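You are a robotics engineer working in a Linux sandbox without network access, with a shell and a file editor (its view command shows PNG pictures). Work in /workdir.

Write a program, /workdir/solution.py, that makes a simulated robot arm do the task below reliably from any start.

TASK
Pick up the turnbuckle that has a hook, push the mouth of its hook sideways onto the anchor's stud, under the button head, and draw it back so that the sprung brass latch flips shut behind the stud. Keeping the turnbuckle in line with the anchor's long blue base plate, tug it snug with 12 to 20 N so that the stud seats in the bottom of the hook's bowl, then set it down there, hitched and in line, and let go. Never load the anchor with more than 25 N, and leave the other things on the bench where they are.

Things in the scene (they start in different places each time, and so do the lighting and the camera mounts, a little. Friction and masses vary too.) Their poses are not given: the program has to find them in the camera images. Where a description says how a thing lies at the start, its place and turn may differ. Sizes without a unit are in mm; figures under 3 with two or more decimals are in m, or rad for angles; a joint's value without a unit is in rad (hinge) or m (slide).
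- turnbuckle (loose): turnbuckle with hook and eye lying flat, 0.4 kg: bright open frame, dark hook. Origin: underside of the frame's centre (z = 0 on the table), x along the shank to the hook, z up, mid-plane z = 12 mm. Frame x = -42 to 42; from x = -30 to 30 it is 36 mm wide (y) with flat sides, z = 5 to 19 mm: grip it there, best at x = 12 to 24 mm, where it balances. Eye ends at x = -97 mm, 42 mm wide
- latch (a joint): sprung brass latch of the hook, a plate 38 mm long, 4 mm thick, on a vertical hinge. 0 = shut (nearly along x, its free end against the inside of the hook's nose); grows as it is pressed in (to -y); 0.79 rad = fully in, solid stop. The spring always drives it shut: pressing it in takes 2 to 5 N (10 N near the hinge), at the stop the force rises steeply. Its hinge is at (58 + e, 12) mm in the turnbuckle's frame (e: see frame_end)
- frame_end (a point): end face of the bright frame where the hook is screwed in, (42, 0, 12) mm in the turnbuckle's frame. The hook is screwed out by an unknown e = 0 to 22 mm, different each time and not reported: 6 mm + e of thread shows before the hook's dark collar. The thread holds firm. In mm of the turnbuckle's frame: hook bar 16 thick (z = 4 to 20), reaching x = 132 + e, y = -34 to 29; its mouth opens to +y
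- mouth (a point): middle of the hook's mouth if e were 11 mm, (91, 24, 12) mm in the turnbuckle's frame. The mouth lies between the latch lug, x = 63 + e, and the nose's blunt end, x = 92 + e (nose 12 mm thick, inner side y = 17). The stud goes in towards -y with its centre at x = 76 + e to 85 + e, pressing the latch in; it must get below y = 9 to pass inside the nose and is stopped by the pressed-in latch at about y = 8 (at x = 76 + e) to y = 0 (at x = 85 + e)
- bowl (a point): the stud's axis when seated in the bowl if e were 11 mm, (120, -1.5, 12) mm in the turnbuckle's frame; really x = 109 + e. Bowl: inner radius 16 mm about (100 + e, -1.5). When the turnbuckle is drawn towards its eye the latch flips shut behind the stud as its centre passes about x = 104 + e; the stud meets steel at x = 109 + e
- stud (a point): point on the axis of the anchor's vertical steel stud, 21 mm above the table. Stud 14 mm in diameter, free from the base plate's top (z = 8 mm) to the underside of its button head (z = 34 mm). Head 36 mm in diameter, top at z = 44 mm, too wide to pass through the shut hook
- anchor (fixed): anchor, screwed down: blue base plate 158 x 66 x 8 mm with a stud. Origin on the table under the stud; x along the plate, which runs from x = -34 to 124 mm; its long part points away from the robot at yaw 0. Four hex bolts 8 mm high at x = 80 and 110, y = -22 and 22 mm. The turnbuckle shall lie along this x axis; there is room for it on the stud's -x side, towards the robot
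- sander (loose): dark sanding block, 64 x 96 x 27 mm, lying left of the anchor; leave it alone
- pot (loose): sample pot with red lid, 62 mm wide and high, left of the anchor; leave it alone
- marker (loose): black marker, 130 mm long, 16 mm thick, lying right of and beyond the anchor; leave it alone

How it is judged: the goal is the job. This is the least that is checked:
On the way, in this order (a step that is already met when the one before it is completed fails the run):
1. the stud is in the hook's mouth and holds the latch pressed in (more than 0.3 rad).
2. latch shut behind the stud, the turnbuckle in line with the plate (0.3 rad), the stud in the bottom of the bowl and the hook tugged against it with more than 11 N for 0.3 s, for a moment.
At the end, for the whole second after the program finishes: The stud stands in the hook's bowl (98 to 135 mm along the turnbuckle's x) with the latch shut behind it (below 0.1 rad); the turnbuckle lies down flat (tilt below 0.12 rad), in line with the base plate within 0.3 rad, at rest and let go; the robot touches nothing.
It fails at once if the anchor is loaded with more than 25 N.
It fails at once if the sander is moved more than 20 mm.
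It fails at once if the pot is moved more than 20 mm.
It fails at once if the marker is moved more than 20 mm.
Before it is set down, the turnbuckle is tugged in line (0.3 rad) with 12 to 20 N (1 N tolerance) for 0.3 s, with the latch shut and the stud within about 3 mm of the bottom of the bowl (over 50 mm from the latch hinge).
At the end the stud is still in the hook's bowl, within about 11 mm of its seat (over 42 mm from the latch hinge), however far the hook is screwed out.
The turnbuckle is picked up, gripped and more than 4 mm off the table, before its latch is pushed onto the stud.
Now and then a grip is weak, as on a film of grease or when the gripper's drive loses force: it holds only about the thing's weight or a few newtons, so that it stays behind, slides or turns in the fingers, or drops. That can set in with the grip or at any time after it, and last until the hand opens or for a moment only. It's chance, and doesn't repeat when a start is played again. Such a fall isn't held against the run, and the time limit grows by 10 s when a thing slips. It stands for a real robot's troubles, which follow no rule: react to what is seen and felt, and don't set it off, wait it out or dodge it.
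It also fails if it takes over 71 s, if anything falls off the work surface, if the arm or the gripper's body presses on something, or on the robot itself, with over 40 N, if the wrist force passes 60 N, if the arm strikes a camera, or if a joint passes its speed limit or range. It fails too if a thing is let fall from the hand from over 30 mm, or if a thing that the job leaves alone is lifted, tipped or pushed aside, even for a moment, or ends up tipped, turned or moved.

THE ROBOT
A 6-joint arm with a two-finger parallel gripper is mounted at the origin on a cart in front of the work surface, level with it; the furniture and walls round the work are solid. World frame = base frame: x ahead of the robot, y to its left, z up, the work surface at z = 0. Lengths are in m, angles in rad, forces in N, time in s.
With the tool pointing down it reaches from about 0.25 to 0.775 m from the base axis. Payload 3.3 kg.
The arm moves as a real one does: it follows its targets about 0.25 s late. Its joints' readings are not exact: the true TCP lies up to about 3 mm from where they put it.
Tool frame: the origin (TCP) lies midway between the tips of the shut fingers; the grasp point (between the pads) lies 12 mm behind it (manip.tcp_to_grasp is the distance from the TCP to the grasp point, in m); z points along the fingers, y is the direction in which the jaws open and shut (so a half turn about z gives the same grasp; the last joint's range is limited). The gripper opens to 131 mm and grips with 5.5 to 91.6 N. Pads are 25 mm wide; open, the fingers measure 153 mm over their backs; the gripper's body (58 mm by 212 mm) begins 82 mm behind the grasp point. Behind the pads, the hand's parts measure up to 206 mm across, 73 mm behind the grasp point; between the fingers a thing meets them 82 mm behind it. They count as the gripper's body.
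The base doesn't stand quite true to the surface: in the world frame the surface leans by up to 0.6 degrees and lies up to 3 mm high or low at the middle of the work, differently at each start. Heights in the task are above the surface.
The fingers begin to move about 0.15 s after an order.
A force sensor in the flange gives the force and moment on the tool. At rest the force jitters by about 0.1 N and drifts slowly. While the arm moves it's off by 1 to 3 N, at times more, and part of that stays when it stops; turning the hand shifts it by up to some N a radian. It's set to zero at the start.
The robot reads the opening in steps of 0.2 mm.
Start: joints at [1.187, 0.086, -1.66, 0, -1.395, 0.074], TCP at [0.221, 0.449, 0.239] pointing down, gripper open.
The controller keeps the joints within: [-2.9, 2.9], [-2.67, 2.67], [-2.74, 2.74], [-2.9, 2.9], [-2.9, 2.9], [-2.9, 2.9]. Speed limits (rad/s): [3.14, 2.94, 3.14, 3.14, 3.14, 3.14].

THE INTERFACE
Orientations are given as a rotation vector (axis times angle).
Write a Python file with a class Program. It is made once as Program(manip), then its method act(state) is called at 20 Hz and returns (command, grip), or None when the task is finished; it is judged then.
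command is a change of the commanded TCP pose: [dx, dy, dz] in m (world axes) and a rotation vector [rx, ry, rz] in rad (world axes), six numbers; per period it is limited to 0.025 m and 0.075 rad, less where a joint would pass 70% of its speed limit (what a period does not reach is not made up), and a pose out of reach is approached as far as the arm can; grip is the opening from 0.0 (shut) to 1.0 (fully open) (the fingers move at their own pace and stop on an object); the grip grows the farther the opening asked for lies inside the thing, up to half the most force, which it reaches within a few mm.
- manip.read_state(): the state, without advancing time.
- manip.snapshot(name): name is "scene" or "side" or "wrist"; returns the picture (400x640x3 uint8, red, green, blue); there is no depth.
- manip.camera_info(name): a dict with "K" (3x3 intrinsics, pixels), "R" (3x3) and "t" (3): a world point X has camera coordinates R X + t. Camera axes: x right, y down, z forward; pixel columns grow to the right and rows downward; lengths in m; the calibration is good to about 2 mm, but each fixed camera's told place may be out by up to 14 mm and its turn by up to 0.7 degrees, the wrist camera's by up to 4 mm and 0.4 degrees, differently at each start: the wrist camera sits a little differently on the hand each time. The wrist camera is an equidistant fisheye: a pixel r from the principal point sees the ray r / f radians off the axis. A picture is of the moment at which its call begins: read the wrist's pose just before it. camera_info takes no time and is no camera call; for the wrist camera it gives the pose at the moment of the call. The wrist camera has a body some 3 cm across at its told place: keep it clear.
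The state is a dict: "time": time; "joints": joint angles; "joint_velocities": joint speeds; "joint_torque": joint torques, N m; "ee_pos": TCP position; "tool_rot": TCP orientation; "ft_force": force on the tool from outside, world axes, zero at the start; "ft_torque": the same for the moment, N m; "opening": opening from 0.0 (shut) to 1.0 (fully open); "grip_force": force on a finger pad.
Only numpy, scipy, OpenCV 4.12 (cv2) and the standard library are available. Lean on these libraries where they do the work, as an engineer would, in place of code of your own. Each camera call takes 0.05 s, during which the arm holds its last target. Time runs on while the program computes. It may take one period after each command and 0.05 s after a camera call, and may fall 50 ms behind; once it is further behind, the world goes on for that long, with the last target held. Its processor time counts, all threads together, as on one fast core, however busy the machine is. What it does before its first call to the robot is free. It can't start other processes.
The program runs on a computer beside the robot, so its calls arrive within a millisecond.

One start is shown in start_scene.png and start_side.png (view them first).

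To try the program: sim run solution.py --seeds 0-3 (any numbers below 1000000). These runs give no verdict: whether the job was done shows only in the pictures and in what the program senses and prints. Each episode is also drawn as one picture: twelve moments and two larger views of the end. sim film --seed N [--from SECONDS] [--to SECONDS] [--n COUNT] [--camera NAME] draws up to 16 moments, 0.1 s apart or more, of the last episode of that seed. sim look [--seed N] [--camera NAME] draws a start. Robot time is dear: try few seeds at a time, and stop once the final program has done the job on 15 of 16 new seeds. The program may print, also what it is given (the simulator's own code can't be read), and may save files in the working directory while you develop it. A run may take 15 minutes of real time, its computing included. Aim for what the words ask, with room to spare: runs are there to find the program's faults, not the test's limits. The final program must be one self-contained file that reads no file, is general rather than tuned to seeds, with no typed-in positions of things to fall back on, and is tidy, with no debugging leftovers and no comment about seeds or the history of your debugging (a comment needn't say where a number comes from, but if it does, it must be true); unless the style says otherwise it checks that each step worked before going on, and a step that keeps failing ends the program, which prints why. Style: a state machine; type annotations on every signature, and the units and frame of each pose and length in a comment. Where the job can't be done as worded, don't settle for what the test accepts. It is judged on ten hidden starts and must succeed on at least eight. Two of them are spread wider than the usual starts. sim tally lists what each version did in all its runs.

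```bash
cd /workdir; ls -la; sim --help; nproc; python3 -c "import numpy, scipy, cv2; print(numpy.__version__, scipy.__version__, cv2.__version__)"
```

View /workdir/start_scene.png

View /workdir/start_side.png

```text
total 764
drwxr-xr-x  3 agent agent   4096 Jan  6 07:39 .
drwxr-xr-x 23 root  root    4096 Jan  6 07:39 ..
drwxr-xr-x  2 agent agent   4096 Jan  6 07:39 pics
-rw-r--r--  1 agent agent 359118 Jan  1  1970 start_scene.png
-rw-r--r--  1 agent agent 405982 Jan  1  1970 start_side.png
usage: sim [-h] {run,look,film,tally} ...

positional arguments:
  {run,look,film,tally}

options:
  -h, --help            show this help message and exit
4
2.3.5 1.16.1 4.12.0
```

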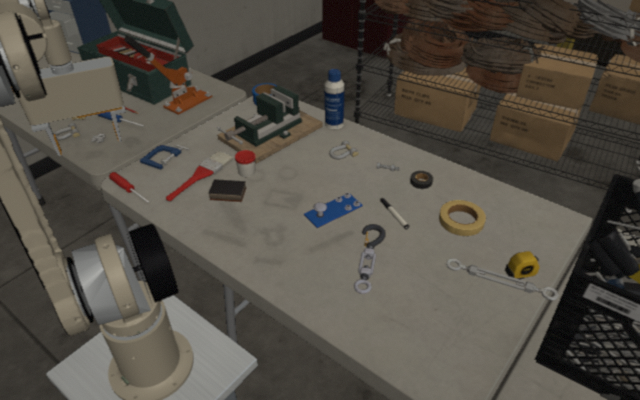

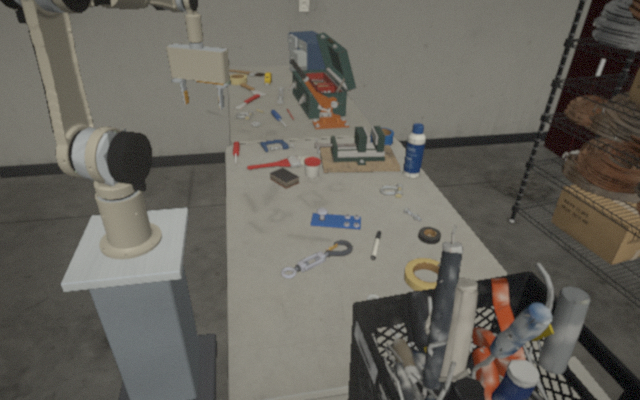

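```bash
cd /workdir; for c in run look film tally; do sim $c --help; done; ls pics; sim look --seed 0 --camera wrist; sim look --seed 1; sim tally
```

```text
usage: sim run [-h] [--seeds SEEDS] [--film] program

positional arguments:
  program

options:
  -h, --help     show this help message and exit
  --seeds SEEDS
  --film
usage: sim look [-h] [--seed SEED] [--camera CAMERA]

options:
  -h, --help       show this help message and exit
  --seed SEED
  --camera CAMERA
usage: sim film [-h] [--seed SEED] [--from START] [--to STOP] [--n N]
                [--camera CAMERA]

options:
  -h, --help       show this help message and exit
  --seed SEED
  --from START
  --to STOP
  --n N
  --camera CAMERA
usage: sim tally [-h] [program]

positional arguments:
  program

options:
  -h, --help  show this help message and exit
picture: /workdir/pics/look_1.png
picture: /workdir/pics/look_2.png
no runs yet
```

View /workdir/pics/look_1.png

View /workdir/pics/look_2.png

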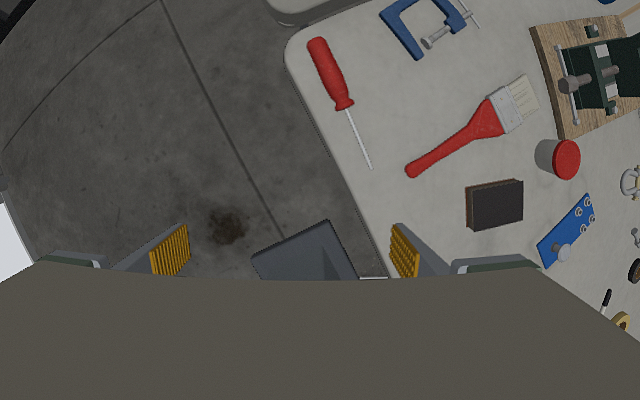

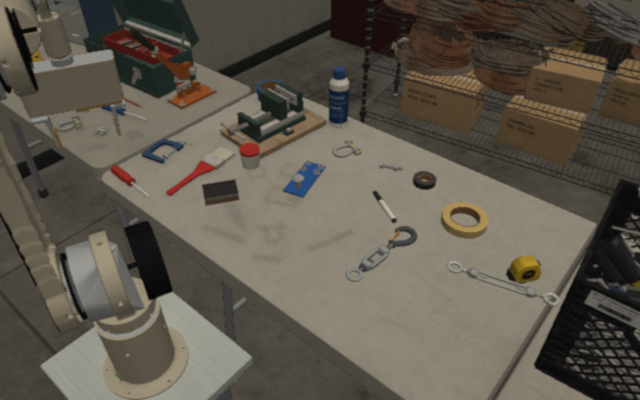

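```bash
cd /workdir; for s in 2 3 4 5 6 7 8 9 10 11 12 13; do sim look --seed $s; done; python3 -c "
import cv2,numpy as np
ims=[cv2.imread(f'pics/look_{i}.png')[110:350,180:600] for i in range(3,15)]
cv2.imwrite('m.png',np.vstack([np.hstack(ims[i*3:i*3+3]) for i in range(4)]))"
cat > probe0.py <<'E'
import numpy as np, pickle
from scipy.spatial.transform import Rotation as Ro
class Program:
    def __init__(s,m):
        s.m=m
    def act(s,st):
        np.set_printoptions(precision=4,suppress=True)
        print(st, s.m.tcp_to_grasp, [a for a in dir(s.m) if a[0]!='_'])
        for n in ['scene','side','wrist']:
            c=s.m.camera_info(n); print(n,c); print('pos',-np.array(c['R']).T@c['t'])
        R=Ro.from_rotvec(st['tool_rot']).as_matrix()
        print(R); print('cam in tool',R.T@(-np.array(c['R']).T@c['t']-st['ee_pos'])); print(R.T@np.array(c['R']).T)
        return None
E
sim run probe0.py --seeds 0
```

View /workdir/m.png

```text
picture: /workdir/pics/look_3.png
picture: /workdir/pics/look_4.png
picture: /workdir/pics/look_5.png
picture: /workdir/pics/look_6.png
picture: /workdir/pics/look_7.png
picture: /workdir/pics/look_8.png
picture: /workdir/pics/look_9.png
picture: /workdir/pics/look_10.png
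picture: /workdir/pics/look_11.png
picture: /workdir/pics/look_12.png
picture: /workdir/pics/look_13.png
picture: /workdir/pics/look_14.png
seed 0: ran (1.3 s)
  peaks (forces smoothed over 0.04 s; joint_speed as a share of its limit): {'wrist_N': 0.02, 'joint_speed': 0.0}
  printed:
    {'time': 0.0, 'joints': array([ 1.187 ,  0.0865, -1.6608,  0.0001, -1.3952,  0.074 ]), 'joint_velocities': array([ 0.0009, -0.0005, -0.0024, -0.001 , -0.0005, -0.    ]), 'joint_torque': array([ -0.0255, -28.7348,  19.0807,  -0.9757,  -0.016 ,   0.0035]), 'ee_pos': array([0.2209, 0.4483, 0.2381]), 'tool_rot': array([ 2.6672,  1.6592, -0.0012]), 'ft_force': array([0., 0., 0.]), 'ft_torque': array([-0.    , -0.0004,  0.0003]), 'grip_force': 0.0, 'opening': 1.0001219698124715} 0.0115 ['Unreachable', 'camera_info', 'read_state', 'snapshot', 'tcp_to_grasp']
    scene {'K': array([[511.2464,   0.    , 312.2104],
           [  0.    , 511.2464, 200.4376],
           [  0.    ,   0.    ,   1.    ]]), 'R': array([[ 0.6379, -0.7693, -0.0363],
           [-0.5209, -0.3963, -0.7561],
           [ 0.5673,  0.5012, -0.6535]]), 't': array([-0.3338,  0.3204,  1.0834])}
    pos [-0.2348 -0.6728  0.9381]
    side {'K': array([[425.4743,   0.    , 317.819 ],
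           [  0.    , 425.4743, 202.0156],
           [  0.    ,   0.    ,   1.    ]]), 'R': array([[ 0.98  , -0.1969, -0.0273],
           [-0.1302, -0.5318, -0.8368],
           [ 0.1503,  0.8237, -0.5468]]), 't': array([-0.525 ,  0.1185,  1.2413])}
    pos [ 0.3434 -1.0628  0.7636]
    wrist {'K': array([[309.7069,   0.    , 313.6782],
           [  0.    , 309.7069, 198.2483],
           [  0.    ,   0.    ,   1.    ]]), 'R': array([[ 0.8964, -0.4431,  0.0009],
           [-0.4315, -0.8724,  0.2296],
           [-0.101 , -0.2062, -0.9733]]), 't': array([-0.0175,  0.4568,  0.5411])}
    pos [0.2675 0.5023 0.4218]
    [[ 0.442   0.897  -0.0004]
     [ 0.897  -0.442  -0.0008]
     [-0.0009 -0.     -1.    ]]
    cam in tool [ 0.0689  0.0179 -0.1838]
    [[-0.0013 -0.9735 -0.2287]
     [ 1.     -0.0015  0.0006]
     [-0.0009 -0.2287  0.9735]]
1 run
```

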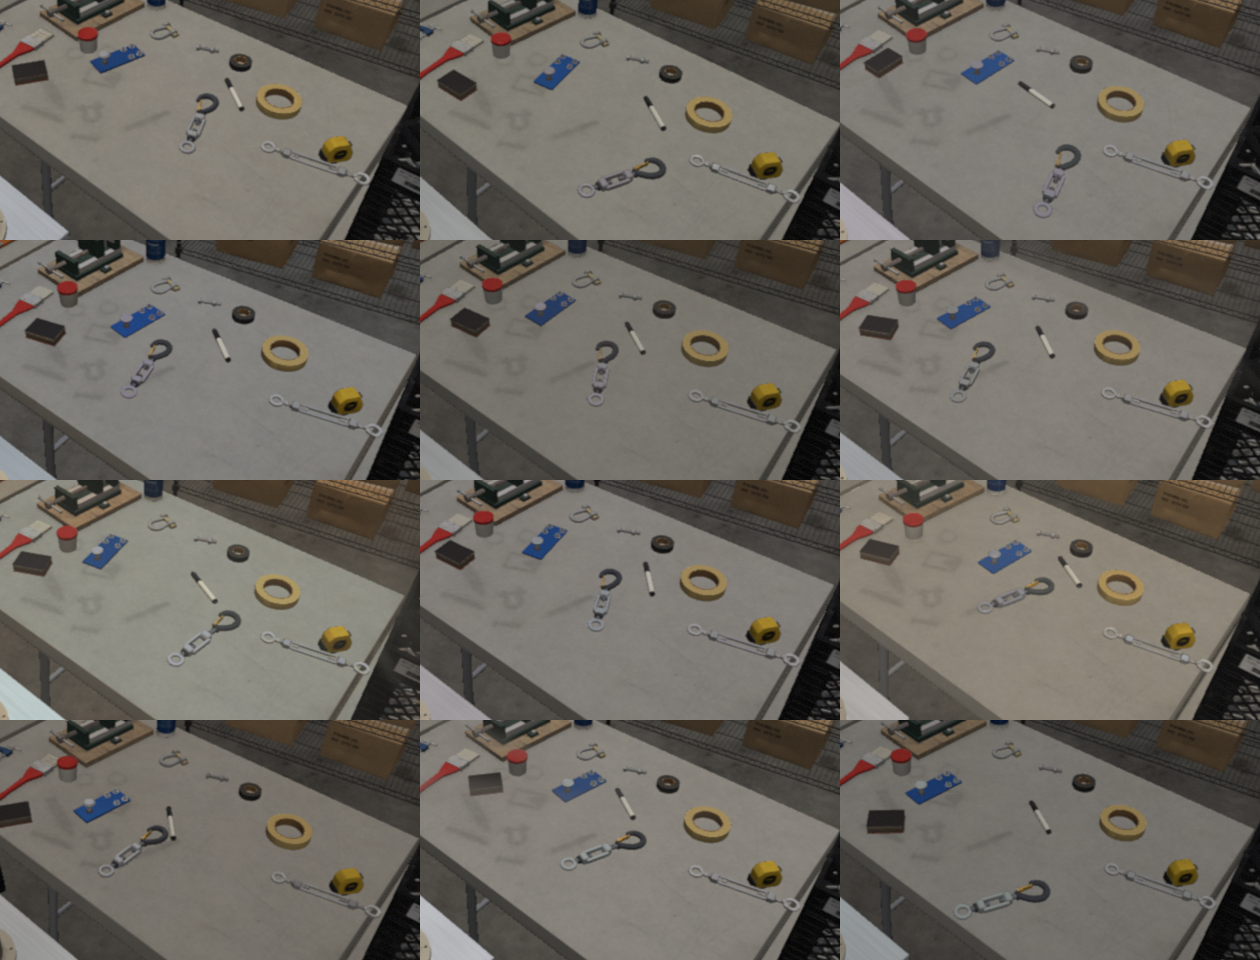

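```bash
cd /workdir; mkdir -p data; cat > probe1.py <<'E'
import numpy as np, pickle, cv2, os, glob
from scipy.spatial.transform import Rotation as Ro
def down(yaw): return Ro.from_euler('z',yaw)*Ro.from_euler('x',np.pi)
class Program:
    def __init__(s,m):
        s.m=m; s.g=s.run(); s.log=[]; s.shots=[]; s.grip=1.0
    def shot(s,n):
        st=s.m.read_state(); c=s.m.camera_info(n); im=s.m.snapshot(n); s.shots.append((n,st,c,im)); return c,im
    def move(s,p,yaw,T,hold=12):
        p0,r0=s.p.copy(),s.r; dr=(down(yaw)*r0.inv()).as_rotvec(); n=int(T*20); prev=0
        for i in range(1,n+1):
            u=i/n; u=u**3*(10-15*u+6*u*u)
            s.p=p0+(np.array(p)-p0)*u
            yield np.r_[(np.array(p)-p0),dr]*(u-prev); prev=u
        s.r=down(yaw)
        for i in range(hold): yield np.zeros(6)
    def run(s):
        s.p=s.st['ee_pos'].copy(); s.r=Ro.from_rotvec(s.st['tool_rot'])
        s.shot('scene'); s.shot('side')
        yield from s.move([0.42,-0.05,0.24],0,2.2)
        s.shot('wrist'); s.shot('scene'); s.shot('side')
        for p in ([0.45,0.0,0.10],[0.44,-0.15,0.10],[0.44,-0.15,0.05]):
            yield from s.move(p,0,1.0)
            s.shot('wrist')
        k=len(glob.glob('data/p1_*'))
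        pickle.dump((s.shots,s.log),open(f'data/p1_{k}.pkl','wb'))
    def act(s,st):
        s.st=st
        c=next(s.g,None)
        if c is None: return None
        s.log.append((st,s.p.copy()))
        return c,s.grip
E
sim run probe1.py --seeds 0; python3 -c "
import pickle,cv2,numpy as np
np.set_printoptions(precision=4,suppress=True,linewidth=200)
sh,log=pickle.load(open('data/p1_0.pkl','rb'))
w=[s[3][...,::-1] for s in sh if s[0]=='wrist']
cv2.imwrite('m.png',np.vstack([np.hstack(w[:2]),np.hstack(w[2:])]))
for st,p in log[::3]: print(round(st['time'],2),p,st['ee_pos']-p,st['ft_force'],st['ft_torque'])
"
```

View /workdir/m.png

```text
seed 0: ran (9.3 s)
  peaks (forces smoothed over 0.04 s; joint_speed as a share of its limit): {'wrist_N': 1.39, 'joint_speed': 0.36}
seed 0 drawn, picture: /workdir/pics/film_2_0.png
1 run
0.0 [0.2209 0.4483 0.2381] [-0.      0.0001 -0.    ] [0. 0. 0.] [-0.     -0.0004  0.0003]
0.25 [0.2222 0.4451 0.2381] [-0.0013  0.0033 -0.    ] [-0.1184 -0.2048  0.036 ] [-0.0054  0.0057  0.0007]
0.4 [0.2271 0.4327 0.2381] [-0.0062  0.0155  0.0003] [-0.3638  0.5464  0.3987] [0.033  0.0189 0.0051]
0.55 [0.237  0.4079 0.2382] [-0.0139  0.0346  0.0006] [-0.5338  1.1665 -0.9064] [0.0722 0.0262 0.0036]
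0.7 [0.2521 0.37   0.2384] [-0.0228  0.0564  0.0002] [-1.2378  0.9835 -0.0302] [0.0703 0.0243 0.0031]
0.85 [0.272  0.3204 0.2386] [-0.0312  0.0792  0.0003] [ 0.3474 -0.3352  0.1686] [ 0.0712  0.0109 -0.0049]
1.0 [0.2953 0.2621 0.2388] [-0.0379  0.0997  0.0007] [ 0.7762  1.0348 -1.0445] [0.0608 0.0086 0.0006]
1.15 [0.3204 0.1992 0.239 ] [-0.0413  0.1147  0.0009] [ 2.222   0.6156 -0.0255] [ 0.0377 -0.0423 -0.0047]
1.3 [0.3456 0.1362 0.2393] [-0.0425  0.1204  0.0011] [ 0.1799 -0.6133 -0.4415] [-0.0045 -0.0539 -0.0182]
1.45 [0.3689 0.0779 0.2395] [-0.0406  0.1179  0.0011] [ 2.6155 -2.8616 -0.1676] [-0.0499 -0.0874 -0.025 ]
1.6 [0.3887 0.0283 0.2397] [-0.0361  0.1071  0.001 ] [ 4.1364 -0.1887  0.9165] [-0.0615 -0.166  -0.0324]
1.75 [ 0.4039 -0.0096  0.2398] [-0.0326  0.0881  0.0002] [ 3.6392 -1.7421 -0.695 ] [-0.1367 -0.1145 -0.0356]
1.9 [ 0.4138 -0.0344  0.2399] [-0.0262  0.0652  0.0005] [ 4.8008 -3.9445  0.0171] [-0.1786 -0.1421 -0.0462]
2.05 [ 0.4187 -0.0467  0.24  ] [-0.0178  0.0411  0.0005] [ 6.0269 -3.9807  0.1309] [-0.1895 -0.1684 -0.0505]
2.2 [ 0.42   -0.0499  0.24  ] [-0.0105  0.02    0.0004] [ 3.4674 -4.6047  0.049 ] [-0.1785 -0.1598 -0.0499]
2.35 [ 0.42 -0.05  0.24] [-0.0048  0.0074  0.0006] [ 4.7009 -4.4422 -0.3635] [-0.1836 -0.1642 -0.0623]
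2.5 [ 0.42 -0.05  0.24] [-0.0018  0.0028  0.0005] [ 4.2779 -4.1465 -0.218 ] [-0.1542 -0.1592 -0.0519]
2.65 [ 0.42 -0.05  0.24] [-0.0007  0.0014  0.0004] [ 4.8088 -3.8779 -0.1666] [-0.1359 -0.1564 -0.0496]
2.8 [ 0.42 -0.05  0.24] [-0.0002  0.0008  0.0005] [ 4.6284 -3.8992 -0.307 ] [-0.1294 -0.1465 -0.0523]
3.1 [ 0.4203 -0.0496  0.2388] [-0.0002 -0.0001  0.0016] [ 4.6225 -3.64   -0.1452] [-0.1335 -0.1512 -0.0504]
3.25 [ 0.4231 -0.0448  0.2255] [-0.0027 -0.0049  0.0148] [ 4.443  -4.0603  0.2256] [-0.1303 -0.1342 -0.0541]
3.4 [ 0.4295 -0.0341  0.1956] [-0.0056 -0.0153  0.0421] [ 3.9238 -5.0344  1.9091] [-0.1831 -0.1404 -0.0527]
3.55 [ 0.4378 -0.0203  0.157 ] [-0.0106 -0.023   0.0628] [ 4.6683 -5.4243  0.0529] [-0.1558 -0.1106 -0.0515]
3.7 [ 0.4451 -0.0082  0.1228] [-0.0117 -0.0245  0.0671] [ 4.3801 -5.0328  1.061 ] [-0.1469 -0.1407 -0.0558]
3.85 [ 0.4492 -0.0013  0.1037] [-0.0086 -0.0191  0.0516] [ 5.5531 -4.4041  0.2716] [-0.1356 -0.1517 -0.0484]
4.0 [0.45 0.   0.1 ] [-0.0041 -0.0101  0.0259] [ 3.6688 -3.2446 -0.9524] [-0.1107 -0.1651 -0.0548]
4.15 [0.45 0.   0.1 ] [-0.0015 -0.004   0.0091] [ 4.5889 -4.2783 -0.721 ] [-0.1092 -0.1599 -0.0553]
4.3 [0.45 0.   0.1 ] [-0.0001 -0.0013  0.0037] [ 4.7054 -4.3204  0.0233] [-0.1381 -0.1591 -0.0545]
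4.45 [0.45 0.   0.1 ] [ 0.0005 -0.0003  0.0021] [ 4.5277 -4.0728 -0.2335] [-0.1432 -0.1404 -0.0546]
4.6 [0.45 0.   0.1 ] [0.0004 0.0001 0.0012] [ 4.6182 -4.1319  0.1849] [-0.1424 -0.1519 -0.0539]
4.8 [ 0.4497 -0.004   0.1   ] [0.0005 0.0042 0.0007] [ 4.4597 -4.2097  0.0266] [-0.1324 -0.1373 -0.0583]
4.95 [ 0.4484 -0.0245  0.1   ] [0.0017 0.0246 0.0005] [ 4.5802 -3.323   0.0739] [-0.0678 -0.1495 -0.0481]
5.1 [ 0.4459 -0.061   0.1   ] [0.0035 0.0528 0.    ] [ 3.6047 -2.5494 -0.9536] [-0.0405 -0.1499 -0.048 ]
5.25 [ 0.4432 -0.1024  0.1   ] [ 0.0049  0.0704 -0.0002] [ 4.5849 -5.0629  0.4674] [-0.0733 -0.1591 -0.0516]
5.4 [ 0.441  -0.1345  0.1   ] [ 0.003   0.0684 -0.0014] [ 3.3005 -2.7314 -1.7761] [-0.1214 -0.1307 -0.0473]
5.55 [ 0.4401 -0.1487  0.1   ] [ 0.0014  0.0469 -0.0019] [ 4.4516 -3.8472  1.4783] [-0.1723 -0.1542 -0.0559]
5.7 [ 0.44 -0.15  0.1 ] [-0.0002  0.0212 -0.0019] [ 4.4679 -5.0674  0.3872] [-0.2226 -0.1589 -0.0584]
5.85 [ 0.44 -0.15  0.1 ] [-0.0002  0.0076 -0.0012] [ 4.6712 -4.5938 -0.3583] [-0.1763 -0.1534 -0.0559]
6.0 [ 0.44 -0.15  0.1 ] [ 0.0007  0.0027 -0.0001] [ 5.0698 -3.645   0.2905] [-0.1386 -0.1439 -0.0525]
6.15 [ 0.44 -0.15  0.1 ] [0.0005 0.0013 0.0002] [ 4.6131 -3.7158 -0.2333] [-0.1268 -0.1479 -0.0517]
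6.3 [ 0.44   -0.15    0.0999] [0.0003 0.0007 0.0004] [ 4.4157 -3.8706 -0.2844] [-0.1222 -0.1511 -0.0606]
6.5 [ 0.44   -0.15    0.0971] [0.0002 0.0003 0.0033] [ 4.6685 -3.5623 -0.1771] [-0.1235 -0.1596 -0.0575]
6.65 [ 0.44   -0.15    0.0882] [-0.      0.0003  0.0116] [ 4.736  -3.8771 -0.1943] [-0.1267 -0.1509 -0.0539]
6.8 [ 0.44  -0.15   0.075] [ 0.0015 -0.0002  0.022 ] [ 4.3767 -4.239   0.6603] [-0.1429 -0.1662 -0.0465]
6.95 [ 0.44   -0.15    0.0618] [ 0.0015 -0.0002  0.0253] [ 4.1605 -4.1771  1.0289] [-0.1358 -0.1386 -0.0526]
7.1 [ 0.44   -0.15    0.0529] [0.0003 0.0001 0.0208] [ 4.6491 -3.6529  0.7955] [-0.1291 -0.1435 -0.0539]
7.25 [ 0.44   -0.15    0.0501] [-0.0001  0.0002  0.0121] [ 4.2936 -3.9809 -0.8352] [-0.1474 -0.1539 -0.0557]
7.4 [ 0.44 -0.15  0.05] [-0.0001  0.0002  0.0048] [ 4.4785 -4.0672  0.4815] [-0.1404 -0.1552 -0.0563]
7.55 [ 0.44 -0.15  0.05] [0.0001 0.0002 0.002 ] [ 4.8139 -3.8811  0.2199] [-0.1284 -0.159  -0.0513]
7.7 [ 0.44 -0.15  0.05] [0.0003 0.0001 0.0012] [ 4.6517 -3.9276  0.1659] [-0.1308 -0.1568 -0.0562]
7.85 [ 0.44 -0.15  0.05] [0.0003 0.0001 0.0008] [ 4.7464 -3.9643  0.1327] [-0.1218 -0.1596 -0.0554]
```

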